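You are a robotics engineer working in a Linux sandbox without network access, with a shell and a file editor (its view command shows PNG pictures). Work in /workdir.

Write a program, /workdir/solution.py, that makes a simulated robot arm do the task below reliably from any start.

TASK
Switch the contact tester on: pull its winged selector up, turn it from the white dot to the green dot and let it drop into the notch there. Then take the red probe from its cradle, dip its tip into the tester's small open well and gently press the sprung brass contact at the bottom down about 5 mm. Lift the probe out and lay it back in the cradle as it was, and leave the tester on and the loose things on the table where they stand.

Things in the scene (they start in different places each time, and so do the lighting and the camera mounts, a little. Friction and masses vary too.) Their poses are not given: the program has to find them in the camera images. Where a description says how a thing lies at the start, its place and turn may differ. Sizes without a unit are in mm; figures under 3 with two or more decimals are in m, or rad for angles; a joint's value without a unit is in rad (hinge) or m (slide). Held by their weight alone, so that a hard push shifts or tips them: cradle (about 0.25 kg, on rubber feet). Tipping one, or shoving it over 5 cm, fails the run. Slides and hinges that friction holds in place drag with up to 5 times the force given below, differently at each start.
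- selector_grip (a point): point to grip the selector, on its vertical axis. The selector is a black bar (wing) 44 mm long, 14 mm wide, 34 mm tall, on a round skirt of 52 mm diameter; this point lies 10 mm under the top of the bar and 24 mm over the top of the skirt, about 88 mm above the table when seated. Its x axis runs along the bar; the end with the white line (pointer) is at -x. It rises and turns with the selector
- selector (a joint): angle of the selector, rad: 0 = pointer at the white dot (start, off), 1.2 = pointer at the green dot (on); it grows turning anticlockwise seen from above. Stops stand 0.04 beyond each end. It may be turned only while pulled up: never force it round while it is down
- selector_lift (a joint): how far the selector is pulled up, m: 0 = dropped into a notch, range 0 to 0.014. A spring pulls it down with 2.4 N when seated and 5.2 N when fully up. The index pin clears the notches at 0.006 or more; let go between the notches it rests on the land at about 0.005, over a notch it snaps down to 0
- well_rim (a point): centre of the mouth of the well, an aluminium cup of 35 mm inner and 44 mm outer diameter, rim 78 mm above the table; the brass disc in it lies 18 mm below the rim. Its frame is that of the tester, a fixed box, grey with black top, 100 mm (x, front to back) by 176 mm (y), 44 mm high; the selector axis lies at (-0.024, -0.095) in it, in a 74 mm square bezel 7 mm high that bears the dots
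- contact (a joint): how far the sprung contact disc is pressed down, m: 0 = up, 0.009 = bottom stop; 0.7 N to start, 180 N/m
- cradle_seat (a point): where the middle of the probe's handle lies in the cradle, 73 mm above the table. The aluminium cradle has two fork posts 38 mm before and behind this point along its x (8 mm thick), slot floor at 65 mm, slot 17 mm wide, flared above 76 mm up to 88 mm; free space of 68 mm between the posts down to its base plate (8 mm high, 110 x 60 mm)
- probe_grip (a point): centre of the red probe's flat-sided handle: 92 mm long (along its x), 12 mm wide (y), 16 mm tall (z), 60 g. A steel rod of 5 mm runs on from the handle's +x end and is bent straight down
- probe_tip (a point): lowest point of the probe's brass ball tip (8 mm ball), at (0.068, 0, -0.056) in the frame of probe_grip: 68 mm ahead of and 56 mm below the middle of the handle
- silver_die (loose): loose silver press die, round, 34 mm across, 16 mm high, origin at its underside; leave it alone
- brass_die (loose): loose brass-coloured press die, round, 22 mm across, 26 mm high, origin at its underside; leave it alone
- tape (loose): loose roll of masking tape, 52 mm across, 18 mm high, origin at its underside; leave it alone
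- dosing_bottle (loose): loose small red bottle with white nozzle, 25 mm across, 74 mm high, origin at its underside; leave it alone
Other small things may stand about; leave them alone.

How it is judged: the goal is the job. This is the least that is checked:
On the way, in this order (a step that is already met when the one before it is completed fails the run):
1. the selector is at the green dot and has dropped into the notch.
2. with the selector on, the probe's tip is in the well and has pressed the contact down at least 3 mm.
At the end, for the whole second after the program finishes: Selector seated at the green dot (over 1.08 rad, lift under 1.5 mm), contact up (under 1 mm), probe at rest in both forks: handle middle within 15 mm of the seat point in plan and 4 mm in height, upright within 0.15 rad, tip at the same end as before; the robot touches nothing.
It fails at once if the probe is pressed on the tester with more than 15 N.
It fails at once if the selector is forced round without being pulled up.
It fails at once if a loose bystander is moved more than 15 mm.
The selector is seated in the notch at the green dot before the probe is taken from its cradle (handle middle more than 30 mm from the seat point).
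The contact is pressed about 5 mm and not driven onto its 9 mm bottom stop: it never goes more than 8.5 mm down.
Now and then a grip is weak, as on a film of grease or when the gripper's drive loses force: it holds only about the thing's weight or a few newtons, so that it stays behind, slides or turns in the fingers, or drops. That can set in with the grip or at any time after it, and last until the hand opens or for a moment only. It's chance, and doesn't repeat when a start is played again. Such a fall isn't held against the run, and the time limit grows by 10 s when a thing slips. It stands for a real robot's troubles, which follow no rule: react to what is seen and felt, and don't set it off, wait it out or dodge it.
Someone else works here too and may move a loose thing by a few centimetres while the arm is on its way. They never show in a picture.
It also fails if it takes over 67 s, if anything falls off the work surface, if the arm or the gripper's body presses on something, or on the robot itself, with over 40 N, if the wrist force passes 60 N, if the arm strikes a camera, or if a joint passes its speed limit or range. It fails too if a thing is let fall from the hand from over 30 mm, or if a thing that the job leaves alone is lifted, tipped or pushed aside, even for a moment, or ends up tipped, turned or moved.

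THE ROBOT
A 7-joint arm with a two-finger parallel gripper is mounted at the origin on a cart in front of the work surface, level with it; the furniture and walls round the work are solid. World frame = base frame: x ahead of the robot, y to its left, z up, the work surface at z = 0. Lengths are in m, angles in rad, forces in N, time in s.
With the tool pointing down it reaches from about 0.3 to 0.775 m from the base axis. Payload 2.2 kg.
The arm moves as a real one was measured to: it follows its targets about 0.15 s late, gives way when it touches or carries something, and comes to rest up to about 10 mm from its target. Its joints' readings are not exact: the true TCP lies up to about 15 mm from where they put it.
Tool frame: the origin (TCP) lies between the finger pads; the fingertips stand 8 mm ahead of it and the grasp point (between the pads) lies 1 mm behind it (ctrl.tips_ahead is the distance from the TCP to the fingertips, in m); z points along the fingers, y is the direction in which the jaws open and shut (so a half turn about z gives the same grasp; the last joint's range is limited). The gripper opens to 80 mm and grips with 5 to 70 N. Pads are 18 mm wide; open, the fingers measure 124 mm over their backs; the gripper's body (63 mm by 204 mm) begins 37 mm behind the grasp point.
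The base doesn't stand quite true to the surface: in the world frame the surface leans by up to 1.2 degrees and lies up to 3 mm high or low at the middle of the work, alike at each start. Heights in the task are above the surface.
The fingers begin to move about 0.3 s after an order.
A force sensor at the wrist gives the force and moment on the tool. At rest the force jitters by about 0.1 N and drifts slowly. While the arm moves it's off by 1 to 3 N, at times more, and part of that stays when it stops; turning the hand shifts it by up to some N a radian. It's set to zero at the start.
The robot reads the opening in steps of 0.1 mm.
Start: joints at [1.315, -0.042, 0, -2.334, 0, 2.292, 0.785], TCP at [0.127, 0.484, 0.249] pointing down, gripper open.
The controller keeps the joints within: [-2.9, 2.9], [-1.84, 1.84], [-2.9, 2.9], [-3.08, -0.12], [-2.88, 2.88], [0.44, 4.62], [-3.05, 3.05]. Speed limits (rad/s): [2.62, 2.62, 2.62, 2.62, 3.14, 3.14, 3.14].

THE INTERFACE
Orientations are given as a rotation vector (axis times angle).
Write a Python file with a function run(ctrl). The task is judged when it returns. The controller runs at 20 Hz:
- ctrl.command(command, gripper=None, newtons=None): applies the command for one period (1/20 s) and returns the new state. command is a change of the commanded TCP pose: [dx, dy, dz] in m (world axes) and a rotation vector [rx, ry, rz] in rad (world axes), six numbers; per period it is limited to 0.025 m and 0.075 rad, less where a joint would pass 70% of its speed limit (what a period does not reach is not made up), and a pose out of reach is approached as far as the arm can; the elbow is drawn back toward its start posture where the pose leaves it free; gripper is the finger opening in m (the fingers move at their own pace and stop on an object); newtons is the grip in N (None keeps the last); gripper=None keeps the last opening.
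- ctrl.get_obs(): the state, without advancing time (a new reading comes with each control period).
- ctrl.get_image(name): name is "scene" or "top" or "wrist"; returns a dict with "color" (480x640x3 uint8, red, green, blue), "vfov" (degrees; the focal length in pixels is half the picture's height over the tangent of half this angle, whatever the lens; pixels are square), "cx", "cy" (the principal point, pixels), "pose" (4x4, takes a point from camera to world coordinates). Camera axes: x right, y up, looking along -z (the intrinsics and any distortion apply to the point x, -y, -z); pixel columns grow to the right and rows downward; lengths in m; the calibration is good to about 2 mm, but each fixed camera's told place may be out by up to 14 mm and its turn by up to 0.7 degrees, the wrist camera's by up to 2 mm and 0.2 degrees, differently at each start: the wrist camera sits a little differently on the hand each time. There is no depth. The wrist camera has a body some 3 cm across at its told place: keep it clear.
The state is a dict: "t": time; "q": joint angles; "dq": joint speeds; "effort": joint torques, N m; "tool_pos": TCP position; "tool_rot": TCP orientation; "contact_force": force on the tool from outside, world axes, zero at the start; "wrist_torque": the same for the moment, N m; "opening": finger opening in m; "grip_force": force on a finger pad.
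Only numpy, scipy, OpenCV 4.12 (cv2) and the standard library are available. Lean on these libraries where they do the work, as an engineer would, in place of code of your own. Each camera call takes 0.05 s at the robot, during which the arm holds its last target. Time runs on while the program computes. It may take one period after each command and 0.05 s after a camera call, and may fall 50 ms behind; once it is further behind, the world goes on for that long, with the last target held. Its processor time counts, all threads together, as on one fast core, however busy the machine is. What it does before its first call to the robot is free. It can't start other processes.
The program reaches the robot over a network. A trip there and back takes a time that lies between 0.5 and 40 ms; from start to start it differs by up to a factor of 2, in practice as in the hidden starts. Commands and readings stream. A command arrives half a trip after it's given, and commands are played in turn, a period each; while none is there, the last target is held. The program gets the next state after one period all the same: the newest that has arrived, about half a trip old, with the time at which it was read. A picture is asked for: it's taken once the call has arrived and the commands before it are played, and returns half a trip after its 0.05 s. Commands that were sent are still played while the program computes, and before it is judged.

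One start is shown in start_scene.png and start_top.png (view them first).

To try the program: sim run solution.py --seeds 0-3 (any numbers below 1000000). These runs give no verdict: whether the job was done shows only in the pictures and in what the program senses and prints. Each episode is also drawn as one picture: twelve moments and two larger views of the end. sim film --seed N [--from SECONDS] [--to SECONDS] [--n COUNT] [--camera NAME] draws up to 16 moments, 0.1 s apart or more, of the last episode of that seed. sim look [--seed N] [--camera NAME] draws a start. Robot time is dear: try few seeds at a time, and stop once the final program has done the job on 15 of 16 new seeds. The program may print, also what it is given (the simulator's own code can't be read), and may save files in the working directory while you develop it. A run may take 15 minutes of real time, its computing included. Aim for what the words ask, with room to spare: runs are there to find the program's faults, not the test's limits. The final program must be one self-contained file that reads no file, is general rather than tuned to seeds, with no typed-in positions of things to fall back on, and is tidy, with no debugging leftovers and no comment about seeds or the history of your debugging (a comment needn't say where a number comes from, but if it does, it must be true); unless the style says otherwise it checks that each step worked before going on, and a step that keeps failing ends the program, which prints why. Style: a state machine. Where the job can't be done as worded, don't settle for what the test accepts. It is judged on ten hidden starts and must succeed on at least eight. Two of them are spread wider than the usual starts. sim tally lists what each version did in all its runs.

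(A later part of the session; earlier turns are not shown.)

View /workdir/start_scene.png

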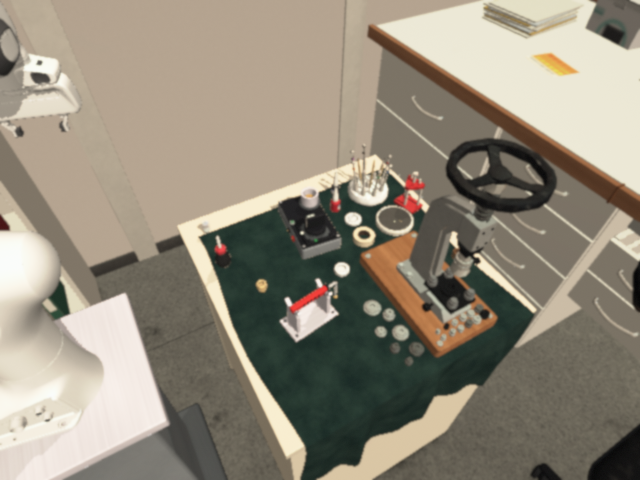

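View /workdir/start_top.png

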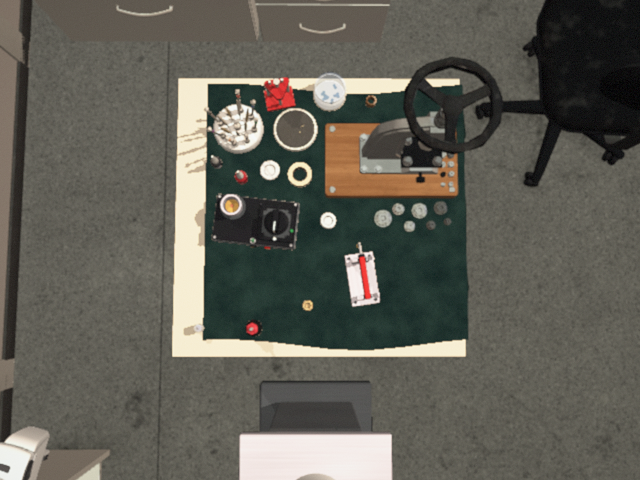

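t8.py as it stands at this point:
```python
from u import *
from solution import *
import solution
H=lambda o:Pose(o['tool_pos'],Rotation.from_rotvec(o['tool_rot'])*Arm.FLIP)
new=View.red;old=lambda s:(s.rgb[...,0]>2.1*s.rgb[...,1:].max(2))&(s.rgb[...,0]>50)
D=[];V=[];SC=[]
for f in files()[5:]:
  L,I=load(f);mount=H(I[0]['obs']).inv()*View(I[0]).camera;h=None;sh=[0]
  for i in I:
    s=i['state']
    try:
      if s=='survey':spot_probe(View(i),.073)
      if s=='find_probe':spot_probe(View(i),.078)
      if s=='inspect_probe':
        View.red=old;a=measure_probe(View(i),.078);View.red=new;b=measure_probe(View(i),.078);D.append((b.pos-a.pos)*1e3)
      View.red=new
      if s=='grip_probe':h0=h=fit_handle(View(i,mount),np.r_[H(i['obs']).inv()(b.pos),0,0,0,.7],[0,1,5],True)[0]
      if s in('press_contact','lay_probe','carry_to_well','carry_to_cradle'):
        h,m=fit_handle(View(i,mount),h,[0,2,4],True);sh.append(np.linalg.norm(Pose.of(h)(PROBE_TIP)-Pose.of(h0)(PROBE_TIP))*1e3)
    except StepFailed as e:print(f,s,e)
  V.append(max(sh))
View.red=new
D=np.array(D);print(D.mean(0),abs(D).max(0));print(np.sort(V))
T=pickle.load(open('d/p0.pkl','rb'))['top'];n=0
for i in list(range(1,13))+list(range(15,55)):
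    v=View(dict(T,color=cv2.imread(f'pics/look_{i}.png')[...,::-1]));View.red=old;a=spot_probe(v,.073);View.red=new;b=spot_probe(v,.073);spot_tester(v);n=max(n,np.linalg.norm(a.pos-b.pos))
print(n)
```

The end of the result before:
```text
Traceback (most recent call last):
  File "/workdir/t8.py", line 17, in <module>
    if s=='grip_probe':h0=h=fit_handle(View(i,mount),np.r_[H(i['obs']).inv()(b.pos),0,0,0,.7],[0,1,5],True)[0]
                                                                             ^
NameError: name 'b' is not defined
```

```bash
cd /workdir; sed -i 's/files()\[5:\]/files()[10:]/' t8.py; python3 t8.py
```

```text
d/r_222166118.pkl inspect_probe the probe is not in sight
d/r_222166118.pkl find_probe the probe is not in sight
d/r_222166118.pkl inspect_probe the probe is not in sight
d/r_222166118.pkl find_probe the probe is not in sight
d/r_222166118.pkl inspect_probe the probe is not in sight
d/r_222204274.pkl press_contact the probe is not in sight
d/r_222204274.pkl inspect_probe the probe is not in sight
d/r_222204274.pkl find_probe the probe is not in sight
d/r_222204274.pkl find_probe the probe is not in sight
d/r_222204274.pkl find_probe the probe is not in sight
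d/r_222204274.pkl find_probe the probe is not in sight
[-0.05  0.01 -0.05] [0.39 0.12 0.59]
[  0.     0.35   0.45   0.56   0.64   0.64   0.66   0.72   0.73   0.75   0.78   0.99   1.01   1.07   1.11   1.2    1.26   1.35   1.43   1.57   1.65   1.88   6.48  35.33 347.4 ]
0.0011002027365925825
```

```bash
cd /workdir; sed -i 's/  V.append(max(sh))/  V.append(max(sh));max(sh)>3 and print("shift",f,max(sh))/' t8.py; python3 t8.py | grep shift; sim run solution.py --seeds 1000-1007 | grep -v -e printed
```

```text
shift d/r_222129205.pkl 35.332628930052735
shift d/r_222166118.pkl 347.39680060377424
shift d/r_222697322.pkl 6.478303950634843
seed 1000: ran (41.09 s, 0.12 s of it while the program computed)
  peaks (forces smoothed over 0.04 s; joint_speed as a share of its limit): {'wrist_N': 5.17, 'joint_speed': 0.36}
      4.5 s  selector at -0.02 rad, lifted -0.3 mm
     15.4 s  selector at 1.21 rad, lifted 0.1 mm
     28.4 s  contact -0.5 mm down
     29.6 s  contact 0.5 mm down
     30.7 s  contact 4.0 mm down
     31.2 s  contact 4.9 mm down
     39.7 s  probe 0.3, -0.9, 0.3 mm from its seat
     39.7 s  done
seed 1001: ran (39.73 s, 0.19 s of it while the program computed)
  peaks (forces smoothed over 0.04 s; joint_speed as a share of its limit): {'wrist_N': 9.52, 'joint_speed': 0.37}
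      3.8 s  selector at 0.01 rad, lifted 0.0 mm
     14.8 s  selector at 1.24 rad, lifted 1.0 mm
     27.1 s  contact 2.4 mm down
     28.0 s  contact 4.9 mm down
     38.4 s  probe -0.3, -0.6, -0.1 mm from its seat
     38.4 s  done
seed 1002: ran (37.63 s, 0.17 s of it while the program computed)
  peaks (forces smoothed over 0.04 s; joint_speed as a share of its limit): {'wrist_N': 5.35, 'joint_speed': 0.36}
      4.2 s  selector at -0.01 rad, lifted 0.0 mm
     15.1 s  selector at 1.21 rad, lifted 0.4 mm
     26.1 s  contact 0.1 mm down
     27.4 s  contact 2.4 mm down
     28.3 s  contact 4.6 mm down
     36.2 s  probe -0.1, -1.0, 0.3 mm from its seat
     36.2 s  done
seed 1003: ran (39.51 s, 0.19 s of it while the program computed)
  peaks (forces smoothed over 0.04 s; joint_speed as a share of its limit): {'wrist_N': 6.78, 'joint_speed': 0.36}
      4.0 s  selector at 0.01 rad, lifted -0.4 mm
     15.1 s  selector at 1.20 rad, lifted -0.3 mm
     27.8 s  contact 1.0 mm down
     28.8 s  contact 4.1 mm down
     29.3 s  contact 4.6 mm down
     38.1 s  probe -0.2, -0.3, 0.1 mm from its seat
     38.1 s  done
seed 1004: ran (39.74 s, 0.19 s of it while the program computed)
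  peaks (forces smoothed over 0.04 s; joint_speed as a share of its limit): {'wrist_N': 6.57, 'joint_speed': 0.36}
      4.0 s  selector at 0.02 rad, lifted 0.0 mm
     15.5 s  selector at 1.21 rad, lifted 0.1 mm
     27.3 s  contact 1.8 mm down
     28.2 s  contact 4.6 mm down
     38.4 s  probe -0.9, -0.4, 0.0 mm from its seat
     38.4 s  done
seed 1005: ran (40.68 s, 0.24 s of it while the program computed)
  peaks (forces smoothed over 0.04 s; joint_speed as a share of its limit): {'wrist_N': 5.53, 'joint_speed': 0.36}
      4.0 s  selector at 0.01 rad, lifted 0.0 mm
     14.8 s  selector at 1.23 rad, lifted 0.7 mm
     28.0 s  contact 0.7 mm down
     28.8 s  contact 4.5 mm down
     39.3 s  probe -0.5, -0.7, -0.3 mm from its seat
     39.3 s  done
seed 1006: ran (39.14 s, 0.23 s of it while the program computed)
  peaks (forces smoothed over 0.04 s; joint_speed as a share of its limit): {'wrist_N': 5.6, 'joint_speed': 0.36}
      4.6 s  selector at -0.01 rad, lifted -0.7 mm
     15.4 s  selector at 1.22 rad, lifted 0.3 mm
     27.3 s  contact -0.1 mm down
     28.4 s  contact 2.2 mm down
     29.3 s  contact 4.8 mm down
     37.8 s  probe -0.1, -1.1, -0.4 mm from its seat
     37.8 s  done
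seed 1007: ran (38.62 s, 0.05 s of it while the program computed)
  peaks (forces smoothed over 0.04 s; joint_speed as a share of its limit): {'wrist_N': 5.5, 'joint_speed': 0.35}
      4.8 s  selector at 0.01 rad, lifted 0.0 mm
     15.5 s  selector at 1.21 rad, lifted 0.1 mm
     27.4 s  contact 0.2 mm down
     28.4 s  contact 2.1 mm down
     29.2 s  contact 4.9 mm down
     37.2 s  probe 0.3, -1.1, 0.3 mm from its seat
     37.2 s  done
seed 1000 drawn, picture: /workdir/pics/film_45_1000.png
seed 1001 drawn, picture: /workdir/pics/film_45_1001.png
seed 1002 drawn, picture: /workdir/pics/film_45_1002.png
seed 1003 drawn, picture: /workdir/pics/film_45_1003.png
seed 1004 drawn, picture: /workdir/pics/film_45_1004.png
seed 1005 drawn, picture: /workdir/pics/film_45_1005.png
seed 1006 drawn, picture: /workdir/pics/film_45_1006.png
seed 1007 drawn, picture: /workdir/pics/film_45_1007.png
8 run
```

```bash
cd /workdir; sim run solution.py --seeds 1008-1015 | grep -v -e printed -e drawn; sim tally | tail -12; python3 -c "
import cv2,glob,numpy as np
T=[]
for s in range(1000,1016):
    c=cv2.imread(glob.glob(f'pics/film_*_{s}.png')[0])[675:];t=np.hstack([c[60:,200:440],cv2.resize(c[70:350,750:1050],(418,390))]);cv2.putText(t,str(s),(4,20),0,.7,(0,255,255),2);T.append(t)
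cv2.imwrite('m.png',cv2.resize(np.vstack([np.hstack(T[i:i+4]) for i in range(0,16,4)]),None,fx=.8,fy=.8,interpolation=cv2.INTER_AREA))"
```

View /workdir/m.png

```text
seed 1008: ran (54.65 s, 0.33 s of it while the program computed)
  peaks (forces smoothed over 0.04 s; joint_speed as a share of its limit): {'wrist_N': 6.06, 'joint_speed': 0.37}
      4.2 s  selector at -0.01 rad, lifted -0.3 mm
     15.0 s  selector at 1.21 rad, lifted 0.4 mm
     26.0 s  contact 0.2 mm down
     26.0 s  PRESS_CONTACT failed: the probe's tip shifted 4 mm in the grip
     43.0 s  contact 0.1 mm down
     44.1 s  contact 1.9 mm down
     45.1 s  contact 4.6 mm down
     53.3 s  probe 0.2, -0.1, 0.1 mm from its seat
     53.3 s  done
seed 1009: ran (46.63 s, 0.2 s of it while the program computed)
  peaks (forces smoothed over 0.04 s; joint_speed as a share of its limit): {'wrist_N': 6.25, 'joint_speed': 0.36}
      3.8 s  selector at -0.01 rad, lifted -0.3 mm
     15.2 s  selector at 1.21 rad, lifted 0.4 mm
     20.9 s  LIFT_PROBE failed: the grip has gone weak
     33.9 s  contact 1.5 mm down
     34.9 s  contact 4.7 mm down
     45.2 s  probe -0.5, -0.3, 0.0 mm from its seat
     45.2 s  done
seed 1010: ran (40.14 s, 0.14 s of it while the program computed)
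  peaks (forces smoothed over 0.04 s; joint_speed as a share of its limit): {'wrist_N': 8.68, 'joint_speed': 0.34}
      4.8 s  selector at 0.01 rad, lifted -0.3 mm
     15.1 s  selector at 1.21 rad, lifted 0.1 mm
     27.8 s  contact 0.8 mm down
     29.4 s  contact 3.3 mm down
     30.1 s  contact 6.7 mm down
     38.8 s  probe 0.4, -0.7, -0.2 mm from its seat
     38.8 s  done
seed 1011: stopped at 67.00 s: out of time (67.0 s, 0.52 s of it while the program computed)
  peaks (forces smoothed over 0.04 s; joint_speed as a share of its limit): {'wrist_N': 5.37, 'joint_speed': 0.36}
      4.6 s  selector at 0.00 rad, lifted 0.0 mm
     15.6 s  selector at 1.24 rad, lifted 0.7 mm
     26.5 s  PRESS_CONTACT failed: the contact disc's outline does not fit
     42.1 s  PRESS_CONTACT failed: the contact disc's outline does not fit
     58.1 s  PRESS_CONTACT failed: the contact disc's outline does not fit
seed 1012: ran (41.73 s, 0.26 s of it while the program computed)
  peaks (forces smoothed over 0.04 s; joint_speed as a share of its limit): {'wrist_N': 6.03, 'joint_speed': 0.36}
      4.1 s  selector at 0.00 rad, lifted 0.0 mm
     15.3 s  selector at 1.24 rad, lifted 1.0 mm
     28.1 s  contact -0.1 mm down
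     28.9 s  contact 3.4 mm down
     29.6 s  contact 5.1 mm down
     40.3 s  probe -0.2, -0.4, 0.6 mm from its seat
     40.3 s  done
seed 1013: ran (40.98 s, 0.17 s of it while the program computed)
  peaks (forces smoothed over 0.04 s; joint_speed as a share of its limit): {'wrist_N': 6.09, 'joint_speed': 0.35}
      4.0 s  selector at 0.00 rad, lifted -0.3 mm
     14.8 s  selector at 1.22 rad, lifted 0.4 mm
     28.0 s  contact 2.7 mm down
     28.8 s  contact 4.8 mm down
     39.6 s  probe -0.5, -0.4, 0.3 mm from its seat
     39.6 s  done
seed 1014: ran (41.56 s, 0.21 s of it while the program computed)
  peaks (forces smoothed over 0.04 s; joint_speed as a share of its limit): {'wrist_N': 7.72, 'joint_speed': 0.35}
      4.9 s  selector at 0.01 rad, lifted 0.3 mm
     15.9 s  selector at 1.24 rad, lifted 0.7 mm
     28.5 s  contact 0.4 mm down
     29.5 s  contact 2.4 mm down
     30.4 s  contact 4.9 mm down
     40.2 s  probe 0.2, -1.1, -0.1 mm from its seat
     40.2 s  done
seed 1015: ran (39.7 s, 0.14 s of it while the program computed)
  peaks (forces smoothed over 0.04 s; joint_speed as a share of its limit): {'wrist_N': 7.96, 'joint_speed': 0.36}
      4.4 s  selector at 0.01 rad, lifted 0.0 mm
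     15.5 s  selector at 1.23 rad, lifted 0.6 mm
     27.5 s  contact 0.6 mm down
     28.6 s  contact 2.4 mm down
     29.4 s  contact 5.3 mm down
     38.3 s  probe 0.0, -1.0, -0.0 mm from its seat
     38.3 s  done
8 run
version 5, dev.py: 2 runs, on seeds 1-2; peak wrist force 8 N, highest fall 0 mm, largest shift of a thing to be left alone 0 mm
version 6, dev.py: 5 runs, on seeds 3-7; peak wrist force 8 N, highest fall 0 mm, largest shift of a thing to be left alone 0 mm
version 7, dev.py: 8 runs, on seeds 8-15; peak wrist force 10 N, highest fall 0 mm, largest shift of a thing to be left alone 0 mm
version 8, fa.py: 1 runs, on seeds 14; peak wrist force 8 N, highest fall 0 mm, largest shift of a thing to be left alone 0 mm
version 9, fb.py: 1 runs, on seeds 13; peak wrist force 2 N, highest fall 14 mm, largest shift of a thing to be left alone 0 mm
version 10, fc.py: 1 runs, on seeds 3; peak wrist force 14 N, highest fall 100 mm, largest shift of a thing to be left alone 0 mm
version 11, fd.py: 1 runs, on seeds 4; peak wrist force 2 N, highest fall 32 mm, largest shift of a thing to be left alone 0 mm
version 12, dev.py: 10 runs, on seeds 16-25; peak wrist force 8 N, highest fall 0 mm, largest shift of a thing to be left alone 0 mm
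version 13, fa.py: 1 runs, on seeds 35; peak wrist force 7 N, highest fall 0 mm, largest shift of a thing to be left alone 0 mm
version 14, fb.py: 1 runs, on seeds 38; peak wrist force 4 N, highest fall 0 mm, largest shift of a thing to be left alone 0 mm
version 15, dev.py: 1 runs, on seeds 51; peak wrist force 6 N, highest fall 0 mm, largest shift of a thing to be left alone 0 mm
version 16, solution.py as it stands: 16 runs, on seeds 1000-1015; peak wrist force 10 N, highest fall 0 mm, largest shift of a thing to be left alone 0 mm
```

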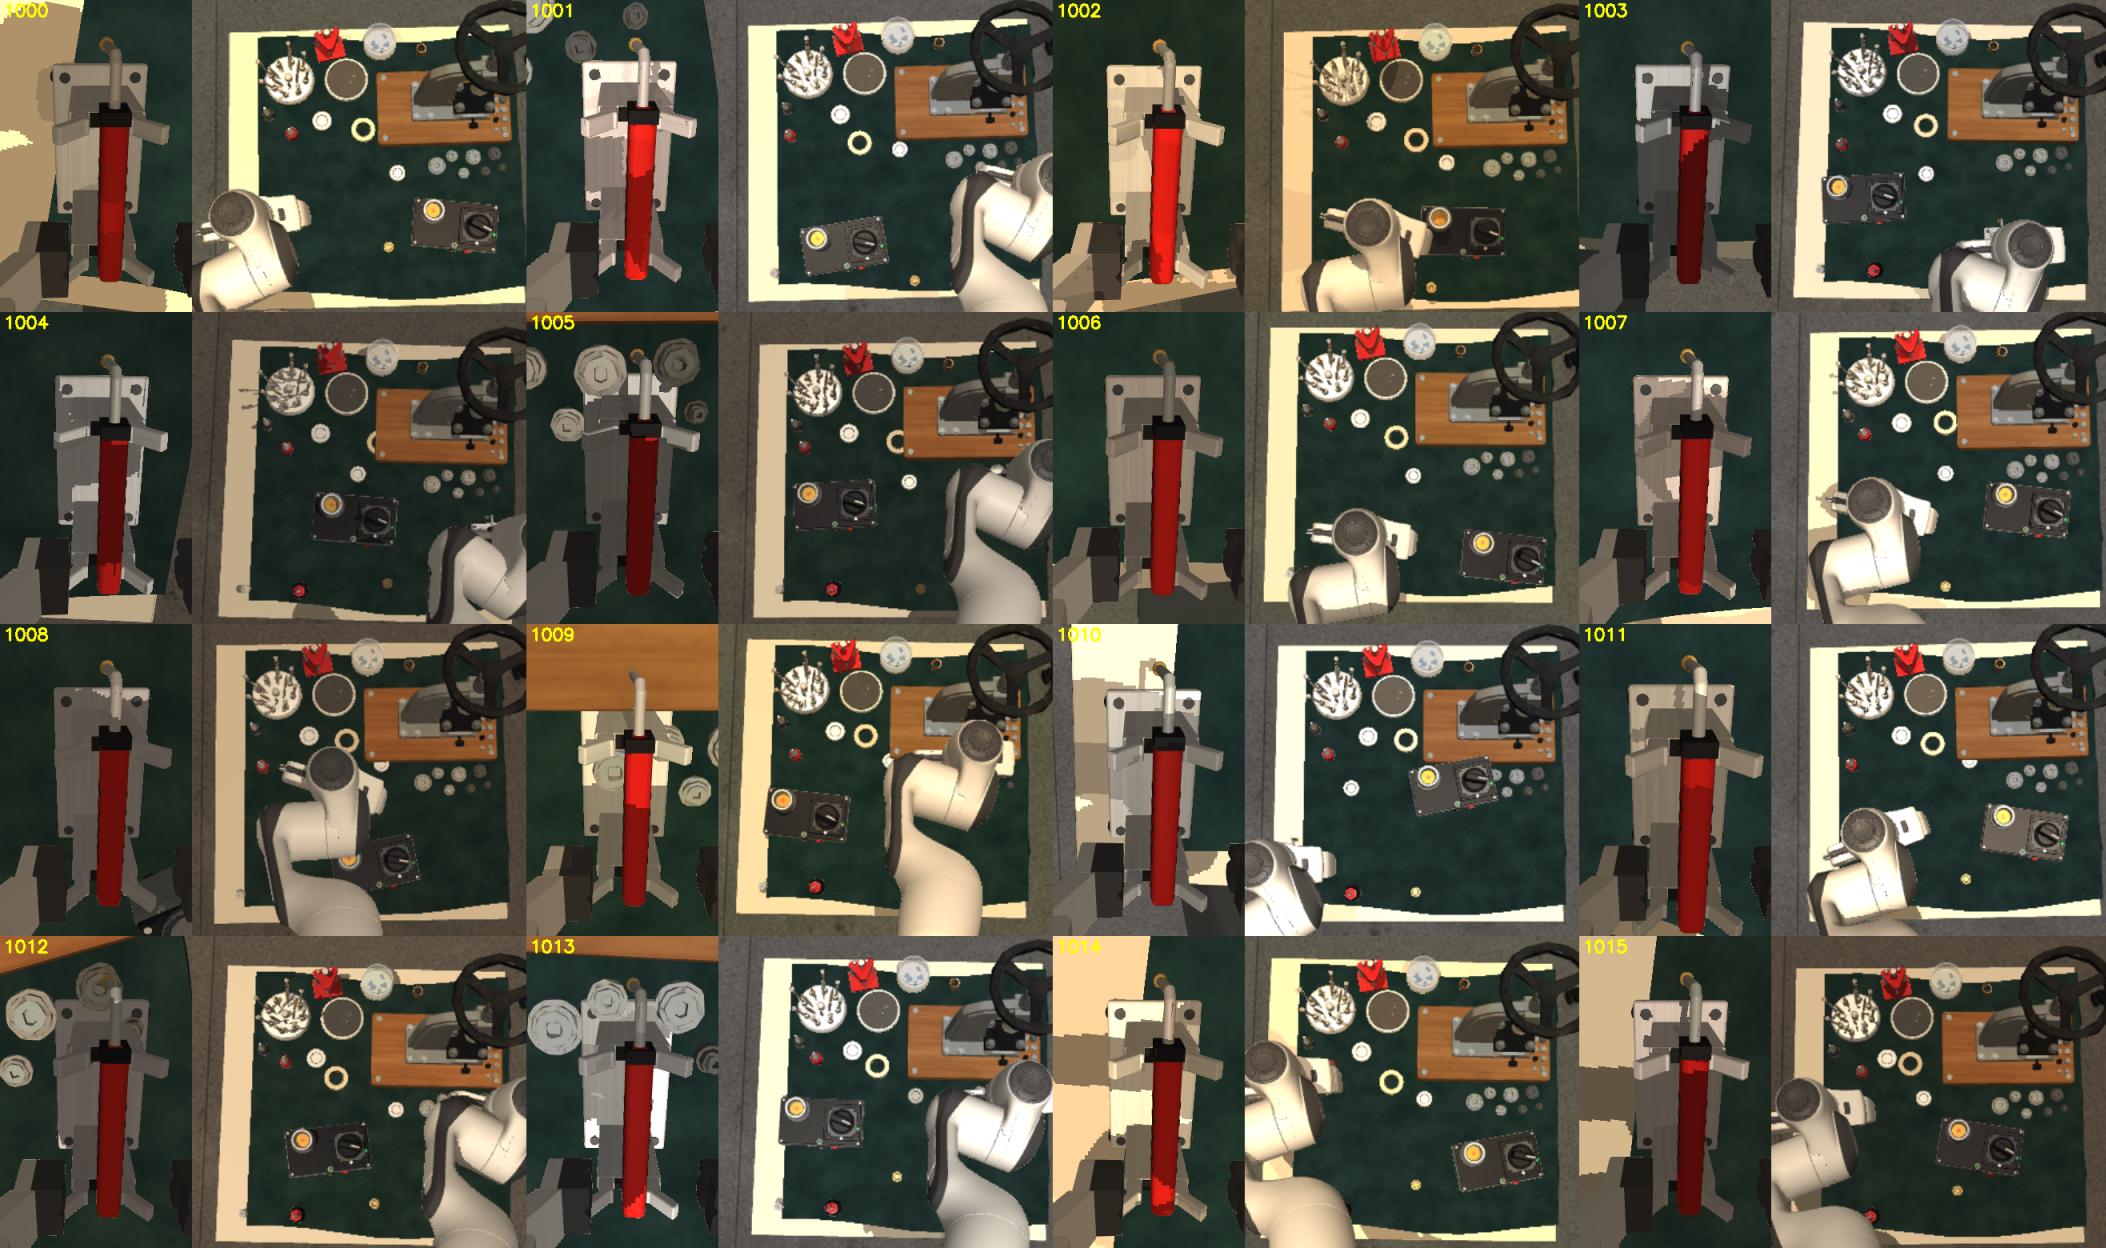

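```bash
cd /workdir; sim film --seed 1011 --from 26.3 --to 26.5 --n 2 --camera wrist; sim film --seed 1010 --from 27.7 --to 30.2 --n 6 --camera wrist; python3 -c "
import cv2,glob,numpy as np
a=cv2.imread(glob.glob('pics/part_*_1011.png')[0]);b=cv2.imread(glob.glob('pics/part_*_1010.png')[0]);print(a.shape,b.shape)
w=max(a.shape[1],b.shape[1]);p=lambda x:np.pad(x,((0,0),(0,w-x.shape[1]),(0,0)))
cv2.imwrite('m.png',cv2.resize(np.vstack([p(a),p(b)]),None,fx=1.5,fy=1.5,interpolation=cv2.INTER_CUBIC))"
```

View /workdir/m.png

```text
picture: /workdir/pics/part_2_1011.png
picture: /workdir/pics/part_3_1010.png
(450, 1200, 3) (600, 1200, 3)
```

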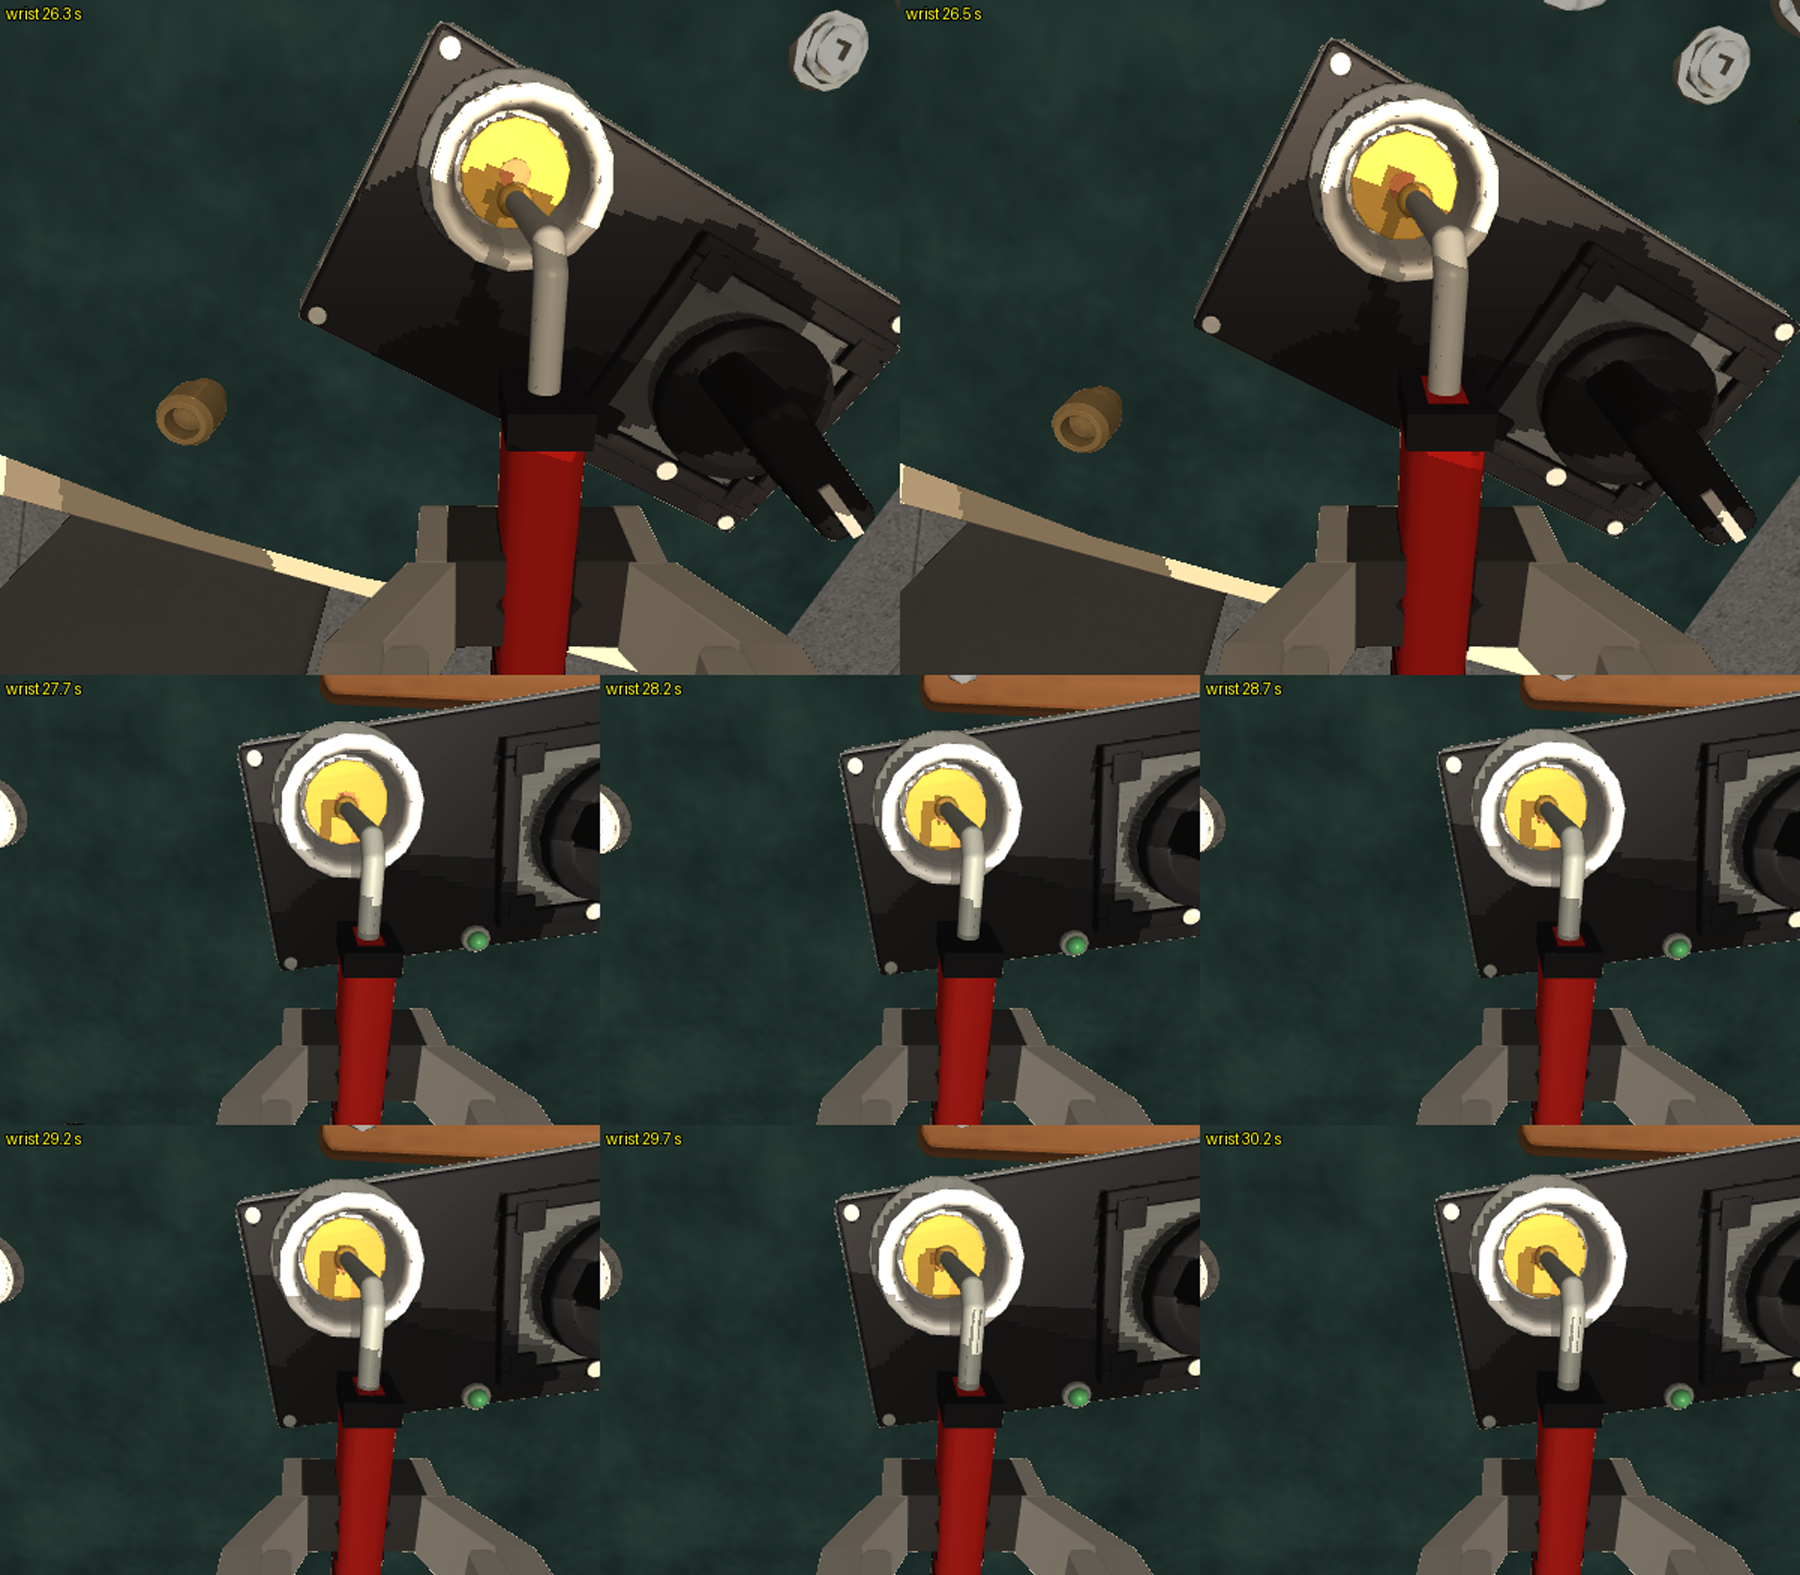

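```bash
cd /workdir; mkdir -p scratch; for f in *.py; do [ $f = solution.py ] || mv $f scratch/; done; mv d m.png g.png scratch/; rm -rf __pycache__; ls; sim tally | tail -1
```

```text
pics
scratch
solution.py
start_scene.png
start_top.png
version 16, solution.py as it stands: 16 runs, on seeds 1000-1015; peak wrist force 10 N, highest fall 0 mm, largest shift of a thing to be left alone 0 mm
```

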